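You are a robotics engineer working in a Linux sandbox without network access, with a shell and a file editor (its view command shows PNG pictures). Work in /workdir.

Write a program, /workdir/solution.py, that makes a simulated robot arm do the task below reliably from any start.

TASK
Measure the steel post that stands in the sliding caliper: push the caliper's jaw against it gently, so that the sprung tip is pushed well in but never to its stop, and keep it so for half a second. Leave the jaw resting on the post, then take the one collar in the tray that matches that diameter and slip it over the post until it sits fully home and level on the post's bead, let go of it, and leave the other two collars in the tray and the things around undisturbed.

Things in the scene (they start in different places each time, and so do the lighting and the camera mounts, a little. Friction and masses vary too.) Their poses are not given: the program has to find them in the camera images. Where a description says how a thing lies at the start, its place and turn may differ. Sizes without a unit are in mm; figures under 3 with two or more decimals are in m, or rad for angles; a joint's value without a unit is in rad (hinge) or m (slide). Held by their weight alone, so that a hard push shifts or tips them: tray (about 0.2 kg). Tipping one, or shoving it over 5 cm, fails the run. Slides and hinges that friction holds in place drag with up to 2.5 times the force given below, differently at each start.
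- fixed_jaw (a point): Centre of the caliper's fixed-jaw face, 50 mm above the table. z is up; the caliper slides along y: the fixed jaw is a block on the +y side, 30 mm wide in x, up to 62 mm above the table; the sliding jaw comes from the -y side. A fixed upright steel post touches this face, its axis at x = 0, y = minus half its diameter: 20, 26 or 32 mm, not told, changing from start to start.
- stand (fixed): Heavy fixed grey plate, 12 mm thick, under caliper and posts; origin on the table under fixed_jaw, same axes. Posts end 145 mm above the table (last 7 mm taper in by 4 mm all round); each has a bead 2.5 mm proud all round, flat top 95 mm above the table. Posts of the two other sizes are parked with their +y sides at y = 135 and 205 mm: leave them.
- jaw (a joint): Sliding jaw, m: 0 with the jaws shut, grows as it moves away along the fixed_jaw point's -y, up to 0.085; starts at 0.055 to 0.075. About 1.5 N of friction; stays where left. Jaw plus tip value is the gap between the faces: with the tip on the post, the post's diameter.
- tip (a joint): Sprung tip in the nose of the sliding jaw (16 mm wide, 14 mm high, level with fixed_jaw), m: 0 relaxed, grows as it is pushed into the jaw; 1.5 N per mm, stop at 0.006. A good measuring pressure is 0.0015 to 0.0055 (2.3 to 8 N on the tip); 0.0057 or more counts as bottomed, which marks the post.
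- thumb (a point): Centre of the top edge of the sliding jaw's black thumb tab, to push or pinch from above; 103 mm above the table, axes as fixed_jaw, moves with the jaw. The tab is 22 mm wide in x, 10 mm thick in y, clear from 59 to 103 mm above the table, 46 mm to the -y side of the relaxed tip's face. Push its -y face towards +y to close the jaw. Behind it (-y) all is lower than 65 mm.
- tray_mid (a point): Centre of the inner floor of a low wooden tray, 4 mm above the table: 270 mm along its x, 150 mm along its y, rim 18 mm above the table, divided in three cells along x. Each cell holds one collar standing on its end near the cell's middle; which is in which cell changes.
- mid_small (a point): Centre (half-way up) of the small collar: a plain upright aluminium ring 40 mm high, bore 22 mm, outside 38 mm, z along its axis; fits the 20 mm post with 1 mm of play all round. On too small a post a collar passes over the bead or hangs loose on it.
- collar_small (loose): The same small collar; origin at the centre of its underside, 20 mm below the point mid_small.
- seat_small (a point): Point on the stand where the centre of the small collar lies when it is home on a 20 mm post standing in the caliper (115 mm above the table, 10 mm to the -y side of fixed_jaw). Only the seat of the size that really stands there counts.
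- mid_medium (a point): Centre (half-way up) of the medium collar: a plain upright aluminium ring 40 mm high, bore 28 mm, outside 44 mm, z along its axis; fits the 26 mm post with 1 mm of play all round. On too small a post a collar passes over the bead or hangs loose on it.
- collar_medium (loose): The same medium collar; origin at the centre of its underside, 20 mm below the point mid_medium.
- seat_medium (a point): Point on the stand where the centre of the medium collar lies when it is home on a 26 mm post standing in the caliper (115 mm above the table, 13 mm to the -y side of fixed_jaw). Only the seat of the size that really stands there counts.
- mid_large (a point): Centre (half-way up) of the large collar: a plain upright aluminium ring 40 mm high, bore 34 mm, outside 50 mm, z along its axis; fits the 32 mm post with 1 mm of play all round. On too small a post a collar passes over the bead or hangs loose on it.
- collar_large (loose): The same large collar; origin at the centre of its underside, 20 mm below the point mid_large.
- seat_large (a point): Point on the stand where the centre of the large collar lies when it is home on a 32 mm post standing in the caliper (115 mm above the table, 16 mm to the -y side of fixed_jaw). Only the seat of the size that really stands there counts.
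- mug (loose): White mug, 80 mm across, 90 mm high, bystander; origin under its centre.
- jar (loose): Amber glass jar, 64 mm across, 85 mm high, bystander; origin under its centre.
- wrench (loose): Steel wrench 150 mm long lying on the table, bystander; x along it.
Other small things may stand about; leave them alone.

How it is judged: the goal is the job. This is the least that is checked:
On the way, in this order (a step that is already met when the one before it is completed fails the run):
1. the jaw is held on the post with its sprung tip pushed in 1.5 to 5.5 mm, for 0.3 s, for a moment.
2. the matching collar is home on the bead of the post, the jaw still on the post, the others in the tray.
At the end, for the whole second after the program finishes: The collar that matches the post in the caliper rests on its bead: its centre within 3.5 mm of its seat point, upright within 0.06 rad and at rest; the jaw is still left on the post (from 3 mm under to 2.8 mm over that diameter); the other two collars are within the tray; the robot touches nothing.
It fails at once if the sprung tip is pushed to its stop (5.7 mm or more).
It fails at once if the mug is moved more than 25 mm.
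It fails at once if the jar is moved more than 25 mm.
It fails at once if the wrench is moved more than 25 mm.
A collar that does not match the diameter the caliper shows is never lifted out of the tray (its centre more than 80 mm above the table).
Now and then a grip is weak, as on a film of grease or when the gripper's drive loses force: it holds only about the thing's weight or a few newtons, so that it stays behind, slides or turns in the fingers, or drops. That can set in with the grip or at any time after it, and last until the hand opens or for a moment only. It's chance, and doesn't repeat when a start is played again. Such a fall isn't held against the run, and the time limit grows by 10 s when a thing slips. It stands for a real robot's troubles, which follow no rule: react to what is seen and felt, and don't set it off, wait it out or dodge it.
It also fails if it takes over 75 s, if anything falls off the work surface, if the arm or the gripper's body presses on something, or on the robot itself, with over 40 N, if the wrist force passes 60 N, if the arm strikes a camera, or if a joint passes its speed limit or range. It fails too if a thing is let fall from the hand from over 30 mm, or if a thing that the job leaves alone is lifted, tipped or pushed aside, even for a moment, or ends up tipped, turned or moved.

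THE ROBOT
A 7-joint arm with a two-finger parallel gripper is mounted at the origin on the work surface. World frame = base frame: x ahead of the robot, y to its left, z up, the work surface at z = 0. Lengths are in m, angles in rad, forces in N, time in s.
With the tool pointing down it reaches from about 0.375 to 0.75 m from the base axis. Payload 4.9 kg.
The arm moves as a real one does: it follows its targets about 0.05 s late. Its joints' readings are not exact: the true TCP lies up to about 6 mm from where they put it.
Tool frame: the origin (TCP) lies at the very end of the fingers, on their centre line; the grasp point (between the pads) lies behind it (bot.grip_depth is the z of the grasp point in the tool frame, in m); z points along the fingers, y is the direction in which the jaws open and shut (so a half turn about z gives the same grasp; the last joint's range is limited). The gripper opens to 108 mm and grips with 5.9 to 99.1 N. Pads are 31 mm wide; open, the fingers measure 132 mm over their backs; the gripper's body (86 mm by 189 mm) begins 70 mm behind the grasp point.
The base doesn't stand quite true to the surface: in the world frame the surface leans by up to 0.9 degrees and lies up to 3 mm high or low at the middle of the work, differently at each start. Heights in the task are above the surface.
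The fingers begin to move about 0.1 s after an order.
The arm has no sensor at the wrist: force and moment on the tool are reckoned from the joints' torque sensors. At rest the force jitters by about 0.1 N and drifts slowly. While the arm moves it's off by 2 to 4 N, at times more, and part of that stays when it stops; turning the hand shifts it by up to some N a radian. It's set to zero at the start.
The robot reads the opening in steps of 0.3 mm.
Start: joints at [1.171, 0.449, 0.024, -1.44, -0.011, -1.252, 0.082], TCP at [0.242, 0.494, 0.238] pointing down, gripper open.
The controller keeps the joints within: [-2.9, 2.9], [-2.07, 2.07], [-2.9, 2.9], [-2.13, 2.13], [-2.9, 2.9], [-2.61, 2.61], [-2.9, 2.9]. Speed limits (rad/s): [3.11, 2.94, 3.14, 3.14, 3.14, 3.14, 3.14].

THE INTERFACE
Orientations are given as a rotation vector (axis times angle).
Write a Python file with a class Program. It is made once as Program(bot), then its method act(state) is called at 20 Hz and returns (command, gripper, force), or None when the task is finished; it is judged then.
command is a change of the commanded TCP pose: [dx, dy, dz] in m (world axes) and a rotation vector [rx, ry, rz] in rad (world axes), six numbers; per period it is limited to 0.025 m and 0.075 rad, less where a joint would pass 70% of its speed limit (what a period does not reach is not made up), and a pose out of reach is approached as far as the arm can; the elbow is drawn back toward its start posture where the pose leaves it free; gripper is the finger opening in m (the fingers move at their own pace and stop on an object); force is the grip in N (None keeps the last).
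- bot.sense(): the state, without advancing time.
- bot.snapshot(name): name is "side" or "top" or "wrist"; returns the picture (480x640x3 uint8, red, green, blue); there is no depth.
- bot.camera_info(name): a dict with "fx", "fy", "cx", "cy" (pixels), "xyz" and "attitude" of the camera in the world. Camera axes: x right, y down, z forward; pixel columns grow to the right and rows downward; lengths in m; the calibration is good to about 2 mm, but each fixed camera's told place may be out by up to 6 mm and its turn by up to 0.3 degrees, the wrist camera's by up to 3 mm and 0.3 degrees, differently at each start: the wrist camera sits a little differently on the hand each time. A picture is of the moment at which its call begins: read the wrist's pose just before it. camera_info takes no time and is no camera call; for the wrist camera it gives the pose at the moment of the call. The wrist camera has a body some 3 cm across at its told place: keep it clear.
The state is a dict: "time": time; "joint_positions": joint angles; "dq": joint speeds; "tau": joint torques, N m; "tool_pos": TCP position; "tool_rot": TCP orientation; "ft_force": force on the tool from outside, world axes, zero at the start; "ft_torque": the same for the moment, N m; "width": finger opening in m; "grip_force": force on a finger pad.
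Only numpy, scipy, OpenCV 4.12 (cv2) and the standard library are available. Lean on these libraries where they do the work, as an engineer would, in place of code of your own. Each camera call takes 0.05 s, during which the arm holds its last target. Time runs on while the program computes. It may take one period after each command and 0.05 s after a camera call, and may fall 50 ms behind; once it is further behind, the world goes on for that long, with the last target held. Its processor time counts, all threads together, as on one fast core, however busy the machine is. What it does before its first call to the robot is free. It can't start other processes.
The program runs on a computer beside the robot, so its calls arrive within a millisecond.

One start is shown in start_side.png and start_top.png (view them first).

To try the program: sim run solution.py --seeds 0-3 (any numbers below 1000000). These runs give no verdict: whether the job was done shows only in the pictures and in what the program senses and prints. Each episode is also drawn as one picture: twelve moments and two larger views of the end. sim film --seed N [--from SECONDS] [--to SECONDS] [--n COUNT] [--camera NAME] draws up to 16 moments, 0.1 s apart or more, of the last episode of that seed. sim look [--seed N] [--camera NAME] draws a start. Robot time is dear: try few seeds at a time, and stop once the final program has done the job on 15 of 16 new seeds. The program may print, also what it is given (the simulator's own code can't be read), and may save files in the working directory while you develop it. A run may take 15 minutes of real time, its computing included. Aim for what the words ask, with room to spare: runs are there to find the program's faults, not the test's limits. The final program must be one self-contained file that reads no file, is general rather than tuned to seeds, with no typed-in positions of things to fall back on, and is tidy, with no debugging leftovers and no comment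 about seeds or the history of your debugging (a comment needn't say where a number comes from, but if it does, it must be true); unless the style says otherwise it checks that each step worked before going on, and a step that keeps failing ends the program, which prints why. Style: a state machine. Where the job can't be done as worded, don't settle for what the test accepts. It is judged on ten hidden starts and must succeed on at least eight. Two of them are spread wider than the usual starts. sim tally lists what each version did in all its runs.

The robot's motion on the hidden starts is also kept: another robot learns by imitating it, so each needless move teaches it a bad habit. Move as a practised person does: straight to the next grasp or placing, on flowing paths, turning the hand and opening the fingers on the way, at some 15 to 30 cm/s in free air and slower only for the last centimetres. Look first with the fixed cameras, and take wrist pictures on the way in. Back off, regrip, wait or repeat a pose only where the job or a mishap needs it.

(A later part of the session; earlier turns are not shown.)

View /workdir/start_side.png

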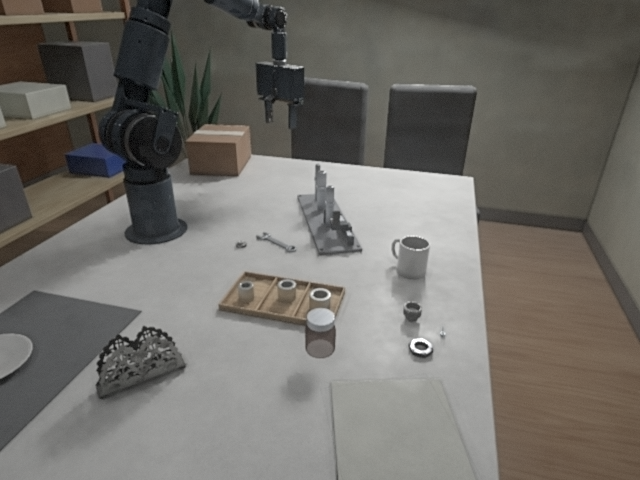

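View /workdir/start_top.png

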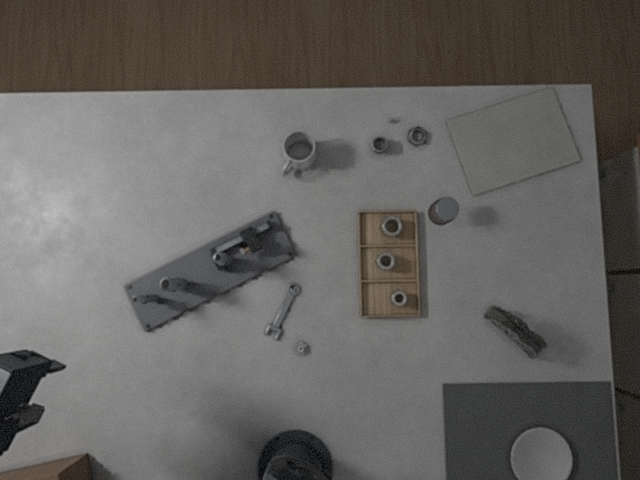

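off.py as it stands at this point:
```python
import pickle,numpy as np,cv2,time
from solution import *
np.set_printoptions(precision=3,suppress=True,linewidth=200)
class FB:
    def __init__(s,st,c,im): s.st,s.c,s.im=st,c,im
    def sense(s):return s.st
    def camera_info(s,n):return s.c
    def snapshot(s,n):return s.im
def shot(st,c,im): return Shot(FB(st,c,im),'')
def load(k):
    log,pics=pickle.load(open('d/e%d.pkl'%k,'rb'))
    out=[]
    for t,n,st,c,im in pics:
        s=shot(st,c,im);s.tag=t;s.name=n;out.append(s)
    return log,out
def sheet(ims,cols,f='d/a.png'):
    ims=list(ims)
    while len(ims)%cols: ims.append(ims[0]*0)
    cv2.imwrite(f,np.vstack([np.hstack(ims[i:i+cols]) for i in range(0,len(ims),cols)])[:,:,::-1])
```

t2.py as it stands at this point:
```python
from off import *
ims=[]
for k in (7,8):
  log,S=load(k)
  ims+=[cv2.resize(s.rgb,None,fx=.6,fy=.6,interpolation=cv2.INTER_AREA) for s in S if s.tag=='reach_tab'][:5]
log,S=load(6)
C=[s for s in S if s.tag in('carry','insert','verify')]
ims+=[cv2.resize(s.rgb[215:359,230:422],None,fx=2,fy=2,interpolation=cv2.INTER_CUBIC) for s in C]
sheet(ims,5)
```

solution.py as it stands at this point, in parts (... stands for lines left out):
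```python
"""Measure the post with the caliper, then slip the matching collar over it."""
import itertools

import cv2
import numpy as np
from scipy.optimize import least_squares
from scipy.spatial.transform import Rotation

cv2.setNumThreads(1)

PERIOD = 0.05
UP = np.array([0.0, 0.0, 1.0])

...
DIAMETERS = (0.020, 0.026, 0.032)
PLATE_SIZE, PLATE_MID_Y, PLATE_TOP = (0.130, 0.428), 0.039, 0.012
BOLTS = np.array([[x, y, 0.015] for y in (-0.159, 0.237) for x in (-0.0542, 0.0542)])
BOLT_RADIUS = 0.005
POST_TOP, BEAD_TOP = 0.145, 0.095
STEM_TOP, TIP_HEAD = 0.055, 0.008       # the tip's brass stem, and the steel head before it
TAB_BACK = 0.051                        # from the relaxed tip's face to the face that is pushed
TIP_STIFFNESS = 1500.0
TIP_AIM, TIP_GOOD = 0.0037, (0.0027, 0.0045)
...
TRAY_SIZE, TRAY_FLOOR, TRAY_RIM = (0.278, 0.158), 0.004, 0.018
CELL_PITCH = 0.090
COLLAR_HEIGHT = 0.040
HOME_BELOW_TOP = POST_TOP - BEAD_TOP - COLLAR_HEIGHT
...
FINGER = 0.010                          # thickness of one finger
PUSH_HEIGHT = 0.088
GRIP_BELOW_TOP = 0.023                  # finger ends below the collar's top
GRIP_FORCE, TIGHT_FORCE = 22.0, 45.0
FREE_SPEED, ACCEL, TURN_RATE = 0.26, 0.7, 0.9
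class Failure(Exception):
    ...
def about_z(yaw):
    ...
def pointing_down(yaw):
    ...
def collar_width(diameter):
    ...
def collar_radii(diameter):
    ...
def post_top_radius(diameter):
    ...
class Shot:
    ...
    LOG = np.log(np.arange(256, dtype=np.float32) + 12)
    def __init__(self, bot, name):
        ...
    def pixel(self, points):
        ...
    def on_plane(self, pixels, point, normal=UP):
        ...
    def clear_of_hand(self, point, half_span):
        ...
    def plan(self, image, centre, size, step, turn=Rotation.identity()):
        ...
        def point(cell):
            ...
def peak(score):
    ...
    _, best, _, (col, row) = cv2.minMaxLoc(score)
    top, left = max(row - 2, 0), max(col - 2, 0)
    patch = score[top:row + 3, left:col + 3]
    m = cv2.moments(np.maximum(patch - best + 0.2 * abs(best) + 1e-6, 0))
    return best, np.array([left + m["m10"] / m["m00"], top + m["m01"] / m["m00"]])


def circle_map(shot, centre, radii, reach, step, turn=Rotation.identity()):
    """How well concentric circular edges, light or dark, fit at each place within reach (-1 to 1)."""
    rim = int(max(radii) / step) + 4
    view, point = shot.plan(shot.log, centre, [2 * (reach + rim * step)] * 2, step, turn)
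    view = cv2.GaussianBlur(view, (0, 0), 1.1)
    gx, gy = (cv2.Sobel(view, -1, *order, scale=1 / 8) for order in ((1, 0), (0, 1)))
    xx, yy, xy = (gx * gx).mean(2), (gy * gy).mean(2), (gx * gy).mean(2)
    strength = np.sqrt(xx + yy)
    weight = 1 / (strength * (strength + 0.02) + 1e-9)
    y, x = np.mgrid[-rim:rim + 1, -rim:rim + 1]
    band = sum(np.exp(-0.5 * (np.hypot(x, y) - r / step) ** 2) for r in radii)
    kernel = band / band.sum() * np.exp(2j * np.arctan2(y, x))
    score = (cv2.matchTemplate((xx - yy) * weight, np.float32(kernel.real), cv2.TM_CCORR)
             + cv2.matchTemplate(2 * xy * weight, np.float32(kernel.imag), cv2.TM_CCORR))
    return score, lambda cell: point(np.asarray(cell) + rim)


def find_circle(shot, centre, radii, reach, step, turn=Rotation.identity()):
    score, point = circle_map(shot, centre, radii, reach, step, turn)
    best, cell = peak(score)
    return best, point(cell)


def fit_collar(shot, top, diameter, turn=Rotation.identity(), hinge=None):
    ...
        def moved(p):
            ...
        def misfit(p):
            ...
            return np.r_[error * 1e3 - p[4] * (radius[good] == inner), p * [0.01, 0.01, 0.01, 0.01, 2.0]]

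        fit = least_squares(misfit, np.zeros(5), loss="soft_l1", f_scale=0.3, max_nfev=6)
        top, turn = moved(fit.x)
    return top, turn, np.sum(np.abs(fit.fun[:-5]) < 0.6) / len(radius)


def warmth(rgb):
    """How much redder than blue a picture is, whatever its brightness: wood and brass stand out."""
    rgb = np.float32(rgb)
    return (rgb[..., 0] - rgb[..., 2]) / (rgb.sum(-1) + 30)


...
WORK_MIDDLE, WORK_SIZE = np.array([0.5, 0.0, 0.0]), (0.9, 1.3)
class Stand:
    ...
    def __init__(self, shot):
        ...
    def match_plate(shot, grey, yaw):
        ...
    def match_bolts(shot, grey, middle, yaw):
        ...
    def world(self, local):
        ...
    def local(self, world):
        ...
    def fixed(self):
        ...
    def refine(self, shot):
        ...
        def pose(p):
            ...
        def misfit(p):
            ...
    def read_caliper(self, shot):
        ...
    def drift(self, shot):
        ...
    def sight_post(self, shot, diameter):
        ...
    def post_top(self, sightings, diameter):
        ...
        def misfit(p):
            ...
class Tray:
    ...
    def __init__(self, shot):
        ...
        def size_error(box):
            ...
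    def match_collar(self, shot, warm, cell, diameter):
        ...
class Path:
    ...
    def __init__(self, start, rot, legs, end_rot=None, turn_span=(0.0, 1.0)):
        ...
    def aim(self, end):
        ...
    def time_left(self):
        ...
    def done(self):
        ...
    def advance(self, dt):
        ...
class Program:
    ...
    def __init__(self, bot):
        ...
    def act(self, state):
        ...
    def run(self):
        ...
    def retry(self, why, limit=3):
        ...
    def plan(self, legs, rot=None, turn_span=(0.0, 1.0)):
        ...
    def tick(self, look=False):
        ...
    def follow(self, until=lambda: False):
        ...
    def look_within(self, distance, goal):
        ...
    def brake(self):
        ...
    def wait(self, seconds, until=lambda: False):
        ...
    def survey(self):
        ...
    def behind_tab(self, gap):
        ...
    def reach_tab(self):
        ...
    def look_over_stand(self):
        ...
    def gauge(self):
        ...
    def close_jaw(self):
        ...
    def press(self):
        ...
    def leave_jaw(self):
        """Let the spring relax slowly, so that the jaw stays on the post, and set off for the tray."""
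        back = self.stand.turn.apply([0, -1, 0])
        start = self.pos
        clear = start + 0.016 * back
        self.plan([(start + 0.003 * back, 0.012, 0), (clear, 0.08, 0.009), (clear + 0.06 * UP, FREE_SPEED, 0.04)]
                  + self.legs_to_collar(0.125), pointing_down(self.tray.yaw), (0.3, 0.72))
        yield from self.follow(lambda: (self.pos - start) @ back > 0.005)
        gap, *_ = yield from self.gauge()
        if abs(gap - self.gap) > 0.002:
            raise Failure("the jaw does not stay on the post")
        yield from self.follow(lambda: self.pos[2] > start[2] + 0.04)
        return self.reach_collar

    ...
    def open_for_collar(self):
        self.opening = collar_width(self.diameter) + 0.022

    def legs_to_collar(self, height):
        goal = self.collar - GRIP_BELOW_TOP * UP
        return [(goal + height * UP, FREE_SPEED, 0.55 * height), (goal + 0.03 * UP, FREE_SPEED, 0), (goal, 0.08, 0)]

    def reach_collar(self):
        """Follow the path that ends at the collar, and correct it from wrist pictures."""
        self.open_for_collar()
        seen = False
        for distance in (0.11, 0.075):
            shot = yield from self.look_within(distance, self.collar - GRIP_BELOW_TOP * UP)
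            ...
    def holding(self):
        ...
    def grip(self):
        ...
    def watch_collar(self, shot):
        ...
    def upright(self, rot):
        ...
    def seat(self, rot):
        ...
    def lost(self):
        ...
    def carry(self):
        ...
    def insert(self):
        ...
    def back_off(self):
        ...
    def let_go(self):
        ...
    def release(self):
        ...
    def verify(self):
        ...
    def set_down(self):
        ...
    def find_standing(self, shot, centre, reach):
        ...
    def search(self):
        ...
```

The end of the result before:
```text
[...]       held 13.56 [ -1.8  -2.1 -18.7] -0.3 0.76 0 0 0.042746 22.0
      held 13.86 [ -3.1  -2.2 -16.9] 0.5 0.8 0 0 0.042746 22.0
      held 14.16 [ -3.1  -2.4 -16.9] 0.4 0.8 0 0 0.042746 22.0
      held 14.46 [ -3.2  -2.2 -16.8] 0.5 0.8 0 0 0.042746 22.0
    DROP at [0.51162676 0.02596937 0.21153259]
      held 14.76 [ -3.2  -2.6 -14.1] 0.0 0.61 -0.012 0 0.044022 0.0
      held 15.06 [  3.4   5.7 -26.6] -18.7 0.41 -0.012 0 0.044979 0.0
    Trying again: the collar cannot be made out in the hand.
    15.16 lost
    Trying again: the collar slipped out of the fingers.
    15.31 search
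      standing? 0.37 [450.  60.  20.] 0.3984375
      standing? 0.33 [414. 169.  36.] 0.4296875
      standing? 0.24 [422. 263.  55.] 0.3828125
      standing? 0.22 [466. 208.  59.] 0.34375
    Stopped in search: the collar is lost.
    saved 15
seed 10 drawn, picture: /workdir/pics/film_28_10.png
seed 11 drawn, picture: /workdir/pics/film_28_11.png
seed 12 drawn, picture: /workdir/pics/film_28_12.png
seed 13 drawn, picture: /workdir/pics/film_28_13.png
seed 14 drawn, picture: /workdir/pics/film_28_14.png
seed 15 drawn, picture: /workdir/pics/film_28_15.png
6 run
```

```bash
cd /workdir; cat > t2.py <<'E'
from off import *
ims=[]
for k in (10,11,15):
  log,S=load(k)
  ims+=[s.rgb for s in S if s.tag=='search'][:3]
sheet(ims,3)
E
python3 t2.py
```

View /workdir/d/a.png

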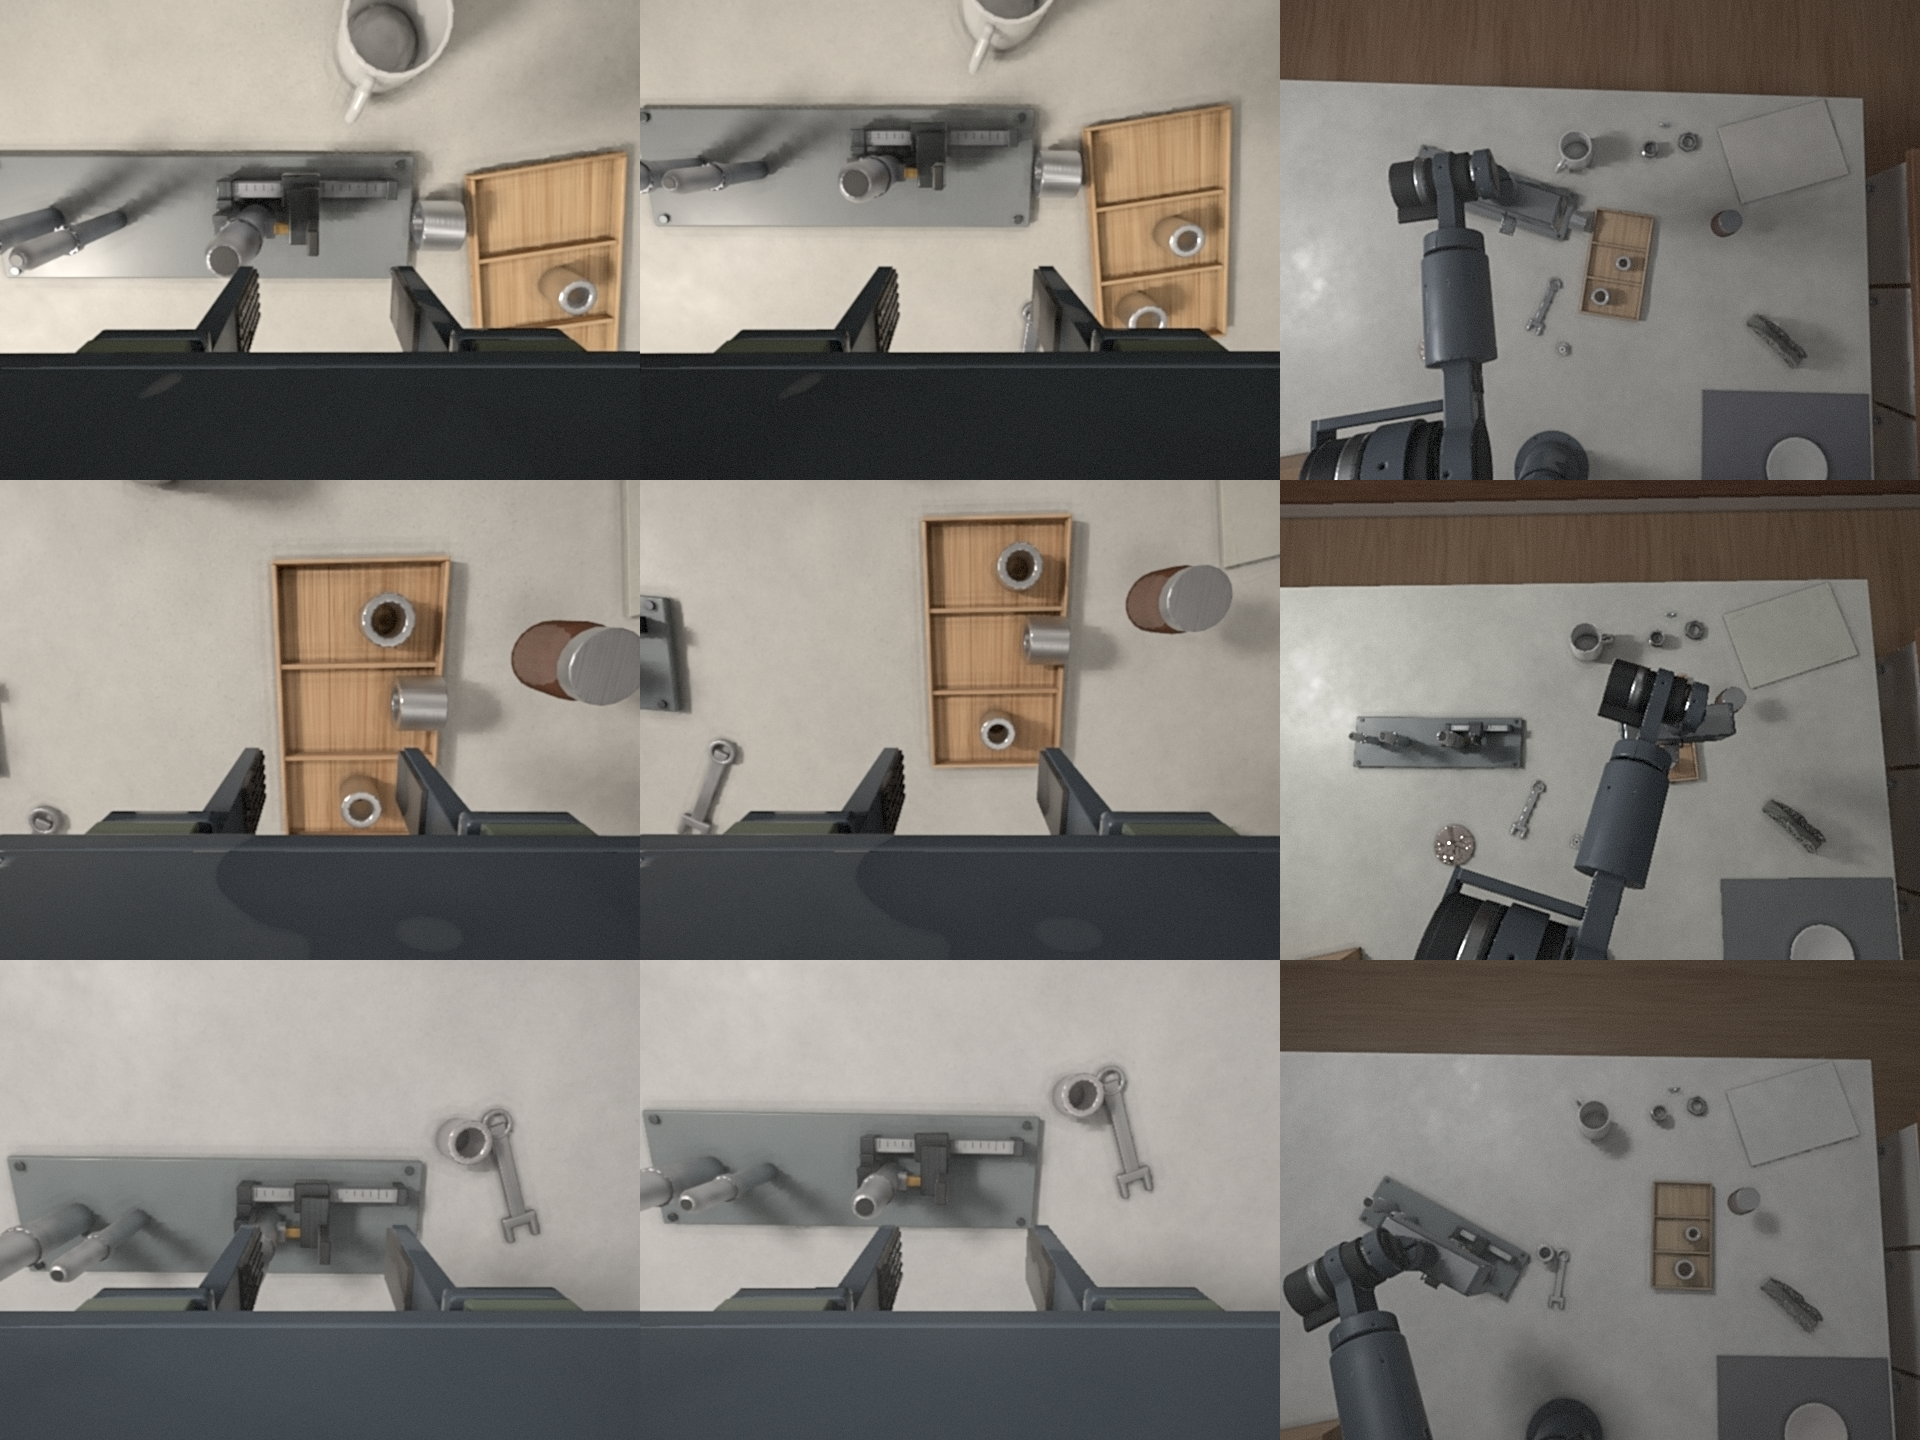

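```bash
cd /workdir; python3 - <<'E'
s=open('solution.py').read()
def rep(a,b):
    global s
    assert a in s,a
    s=s.replace(a,b)
rep("import least_squares\n","import least_squares, minimize\n")
a=s.index("def circle_map");b=s.index("def find_circle")
s=s[:a]+'''def edge_field(image, blur):
    """Edges of either polarity as cosine and sine of twice their normal's angle, faint ones counting less."""
    image = cv2.GaussianBlur(image, (0, 0), blur)
    gx, gy = (cv2.Sobel(image, -1, *order, scale=1 / 8) for order in ((1, 0), (0, 1)))
    xx, yy, xy = (gx * gx).mean(2), (gy * gy).mean(2), (gx * gy).mean(2)
    strength = np.sqrt(xx + yy)
    return np.dstack([xx - yy, 2 * xy]) / (strength * (strength + 0.02) + 1e-9)[..., None]


def circle_map(shot, centre, radii, reach, step, turn=Rotation.identity()):
    """How well concentric circular edges fit at each place within reach, from -1 to 1."""
    rim = int(max(radii) / step) + 4
    view, point = shot.plan(shot.log, centre, [2 * (reach + rim * step)] * 2, step, turn)
    y, x = np.mgrid[-rim:rim + 1, -rim:rim + 1]
    band = sum(np.exp(-0.5 * (np.hypot(x, y) - r / step) ** 2) for r in radii)
    angle = 2 * np.arctan2(y, x)
    kernel = np.float32(np.dstack([np.cos(angle), np.sin(angle)]) * band[..., None] / band.sum())
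    return cv2.matchTemplate(edge_field(view, 1.1), kernel, cv2.TM_CCORR), lambda cell: point(np.asarray(cell) + rim)


'''+s[b:]
rep("def warmth(rgb)",'''def collar_outline(shot, centre, axis, diameter):
    """Pixels along the visible edges of a collar at any attitude, and their edge_field values."""
    inner, outer = collar_radii(diameter)
    sight = shot.eye - centre
    axis = axis * np.sign(axis @ sight)
    facing = sight - (sight @ axis) * axis
    facing /= np.linalg.norm(facing)
    side = np.cross(axis, facing)
    angle = np.linspace(-np.pi, np.pi, 41)[:, None]
    ring, end = np.cos(angle) * facing + np.sin(angle) * side, COLLAR_HEIGHT / 2 * axis
    wall = np.linspace(-1, 1, 13)[:, None] * end
    lines = [shot.pixel(centre + line) for line in (end + outer * ring, end + inner * ring, outer * ring[10:31] - end,
                                                    wall + outer * side, wall - outer * side)]
    pixels = np.vstack([(line[1:] + line[:-1]) / 2 for line in lines])
    dx, dy = np.vstack([np.diff(line, axis=0) for line in lines]).T
    length = np.hypot(dx, dy)
    return pixels, np.column_stack([dy * dy - dx * dx, -2 * dx * dy]) / (length * length.sum() + 1e-9)[:, None]


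def guess_collars(shot, diameter, floor, count=10):
    """The likeliest (centre, axis) of a collar, standing or lying, in the open part of a wrist picture."""
    field, tile, rim = edge_field(cv2.pyrDown(shot.log), 0.8), 36, 24
    field = cv2.copyMakeBorder(field[:165], rim, rim + tile, rim, rim + tile, cv2.BORDER_CONSTANT)
    attitudes = [(UP, COLLAR_HEIGHT / 2)] + [(about_z(yaw).apply([1, 0, 0]), collar_width(diameter) / 2)
                                             for yaw in np.arange(12) * np.pi / 12]
    guesses = []
    for row, col in itertools.product(range(8, 150, tile), range(16, 300, tile)):
        middle = 2.0 * np.array([col, row]) + tile
        matches = []
        for axis, height in attitudes:
            level = (floor + height) * UP
            pixels, values = collar_outline(shot, shot.on_plane(middle, level), axis, diameter)
            cells = np.clip(np.round((pixels - middle) / 2).astype(int) + rim, 0, 2 * rim)
            kernel = np.zeros((2 * rim + 1, 2 * rim + 1, 2), np.float32)
            np.add.at(kernel, (cells[:, 1], cells[:, 0]), values)
            window = field[row:row + tile + 2 * rim, col:col + tile + 2 * rim]
            score, cell = peak(cv2.matchTemplate(window, kernel, cv2.TM_CCORR))
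            matches.append((score, shot.on_plane(2 * (cell + (col, row)), level), axis))
        guesses += [matches[0], max(matches[1:], key=lambda m: m[0])]
    return [guess[1:] for guess in sorted(guesses, key=lambda g: -g[0])[:count]]


def fit_loose_collar(shots, centre, axis, diameter):
    """Refine a collar's centre and axis on (picture, edge_field) pairs; returns the score of the fit too."""
    across = np.linalg.svd(axis[None])[2][1:]
    sight = (shots[-1][0].eye - centre) / (shots[-1][0].eye - centre)[2]

    def pose(p):
        turned = axis + 0.06 * p[3:] @ across
        return centre + 0.0015 * np.r_[p[:2], 0] + 0.005 * p[2] * sight, turned / np.linalg.norm(turned)

    def cost(p):
        total = 0
        for shot, field in shots:
            pixels, values = collar_outline(shot, *pose(p), diameter)
            total += np.sum(cv2.remap(field, np.float32(pixels[None]), None, cv2.INTER_LINEAR)[0] * values)
        return 0.003 * p[2] ** 2 - total / len(shots)

    fit = minimize(cost, np.zeros(5), method="Nelder-Mead",
                   options={"initial_simplex": np.vstack([np.zeros(5), np.eye(5)]), "xatol": 0.1, "maxfev": 200})
    return -fit.fun, *pose(fit.x)


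def warmth(rgb)''')
open('solution.py','w').write(s)
E
cat > t5.py <<'E'
from off import *
ims=[]
for k,D,tag,i in ((10,.032,'search',0),(10,.032,'search',1),(11,.032,'search',0),(11,.032,'search',1),(15,.026,'search',0),(15,.026,'search',1),(14,.032,'reach_tab',2),(13,.02,'reach_tab',3),(12,.02,'reach_collar',0)):
  log,S=load(k);s=[s for s in S if s.tag==tag][i];t=time.time()
  G=guess_collars(s,D,.004);t1=time.time()
  f=edge_field(s.log,1.2)
  R=sorted([fit_loose_collar([(s,f)],c,a,D)+(j,) for j,(c,a) in enumerate(G)],key=lambda r:-r[0]);print(k,t1-t,time.time()-t1)
  im=s.rgb.copy()
  for n,(sc,c,a,j) in enumerate(R[:4]):
    print('   %.2f'%sc,j,c*1e3,a)
    for p in collar_outline(s,c,a,D)[0]: cv2.circle(im,tuple(np.round(p).astype(int).tolist()),0,(0,255,0) if n==0 else (255,0,0))
  ims.append(im[:360])
sheet(ims,3)
E
python3 t5.py
```

View /workdir/d/a.png

```text
10 5.2027904987335205 1.0212597846984863
   0.63 3 [714.586 101.402  36.304] [-0.95   0.308  0.045]
   0.58 0 [710.307 334.499  23.489] [0.991 0.134 0.021]
   0.57 7 [613.888 -52.172  25.181] [ 0.284  0.958 -0.025]
   0.57 2 [718.69  273.177  28.179] [ 0.996  0.076 -0.045]
10 5.0387513637542725 0.8691766262054443
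   0.56 6 [713.217 104.221  24.293] [-0.96   0.273 -0.066]
   0.56 4 [614.808 -50.372  27.183] [0.33  0.943 0.04 ]
   0.56 1 [673.867 111.494  26.5  ] [-0.961  0.273  0.036]
   0.54 7 [540.935 235.382  28.078] [0.744 0.668 0.022]
11 4.979859352111816 0.8011476993560791
   0.54 1 [ 505.07  -150.013   30.666] [ 0.466  0.884 -0.013]
   0.52 7 [ 519.416 -350.956   28.351] [-0.696  0.718  0.018]
   0.52 0 [ 650.117 -262.153   16.499] [-0.027  0.137  0.99 ]
   0.52 8 [ 579.915 -405.328   26.673] [-0.971  0.238  0.016]
11 5.096526384353638 0.9049234390258789
   0.59 1 [ 592.04  -292.534   30.132] [ 0.973  0.229 -0.01 ]
   0.56 0 [ 653.762 -263.149   15.289] [-0.148  0.074  0.986]
   0.54 6 [ 626.744 -212.107   30.468] [0.999 0.052 0.008]
   0.54 8 [ 578.075 -211.848   32.975] [-0.09   0.995  0.051]
15 5.075450658798218 0.9918599128723145
   0.63 0 [446.628  55.682  22.452] [ 0.015 -0.028  1.   ]
   0.63 9 [446.484  55.676  22.255] [ 0.015 -0.025  1.   ]
   0.53 2 [498.666 238.916  34.269] [-0.873  0.463  0.155]
   0.50 3 [609.82  453.339  25.294] [-0.886  0.439  0.145]
15 5.148272275924683 0.8968970775604248
   0.66 0 [446.52   57.135  26.032] [ 0.004 -0.042  0.999]
   0.57 3 [497.048 242.972  23.881] [-0.885  0.463  0.047]
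   0.50 4 [444.906 144.245  20.457] [-0.873  0.485  0.051]
   0.50 8 [504.255 256.181  28.067] [-0.907  0.42   0.04 ]
14 5.091349124908447 0.9051177501678467
   0.67 0 [ 684.201 -132.901   23.866] [-0.036  0.027  0.999]
   0.57 1 [547.848 119.106  29.28 ] [ 0.041  0.999 -0.013]
   0.54 3 [680.489 125.605  21.617] [0.005 0.013 1.   ]
   0.53 4 [691.23  137.583  31.165] [0.004 0.999 0.05 ]
13 5.023749828338623 0.9196877479553223
   0.50 1 [681.44  371.061  20.321] [-0.856  0.512  0.071]
   0.50 3 [450.232 210.536  20.242] [0.299 0.954 0.001]
   0.49 5 [608.073 206.922  20.455] [-0.858  0.512  0.043]
   0.49 7 [581.407 197.991  19.834] [-0.863  0.502  0.049]
12 5.315596103668213 0.9113285541534424
   0.72 1 [ 351.755 -328.996   27.254] [0.025 0.078 0.997]
   0.61 2 [ 445.935 -372.566   26.021] [-0.007  0.15   0.989]
   0.61 0 [ 440.944 -369.629   30.03 ] [-0.054  0.061  0.997]
   0.56 9 [ 407.284 -299.187   27.729] [-0.218  0.976  0.015]
```

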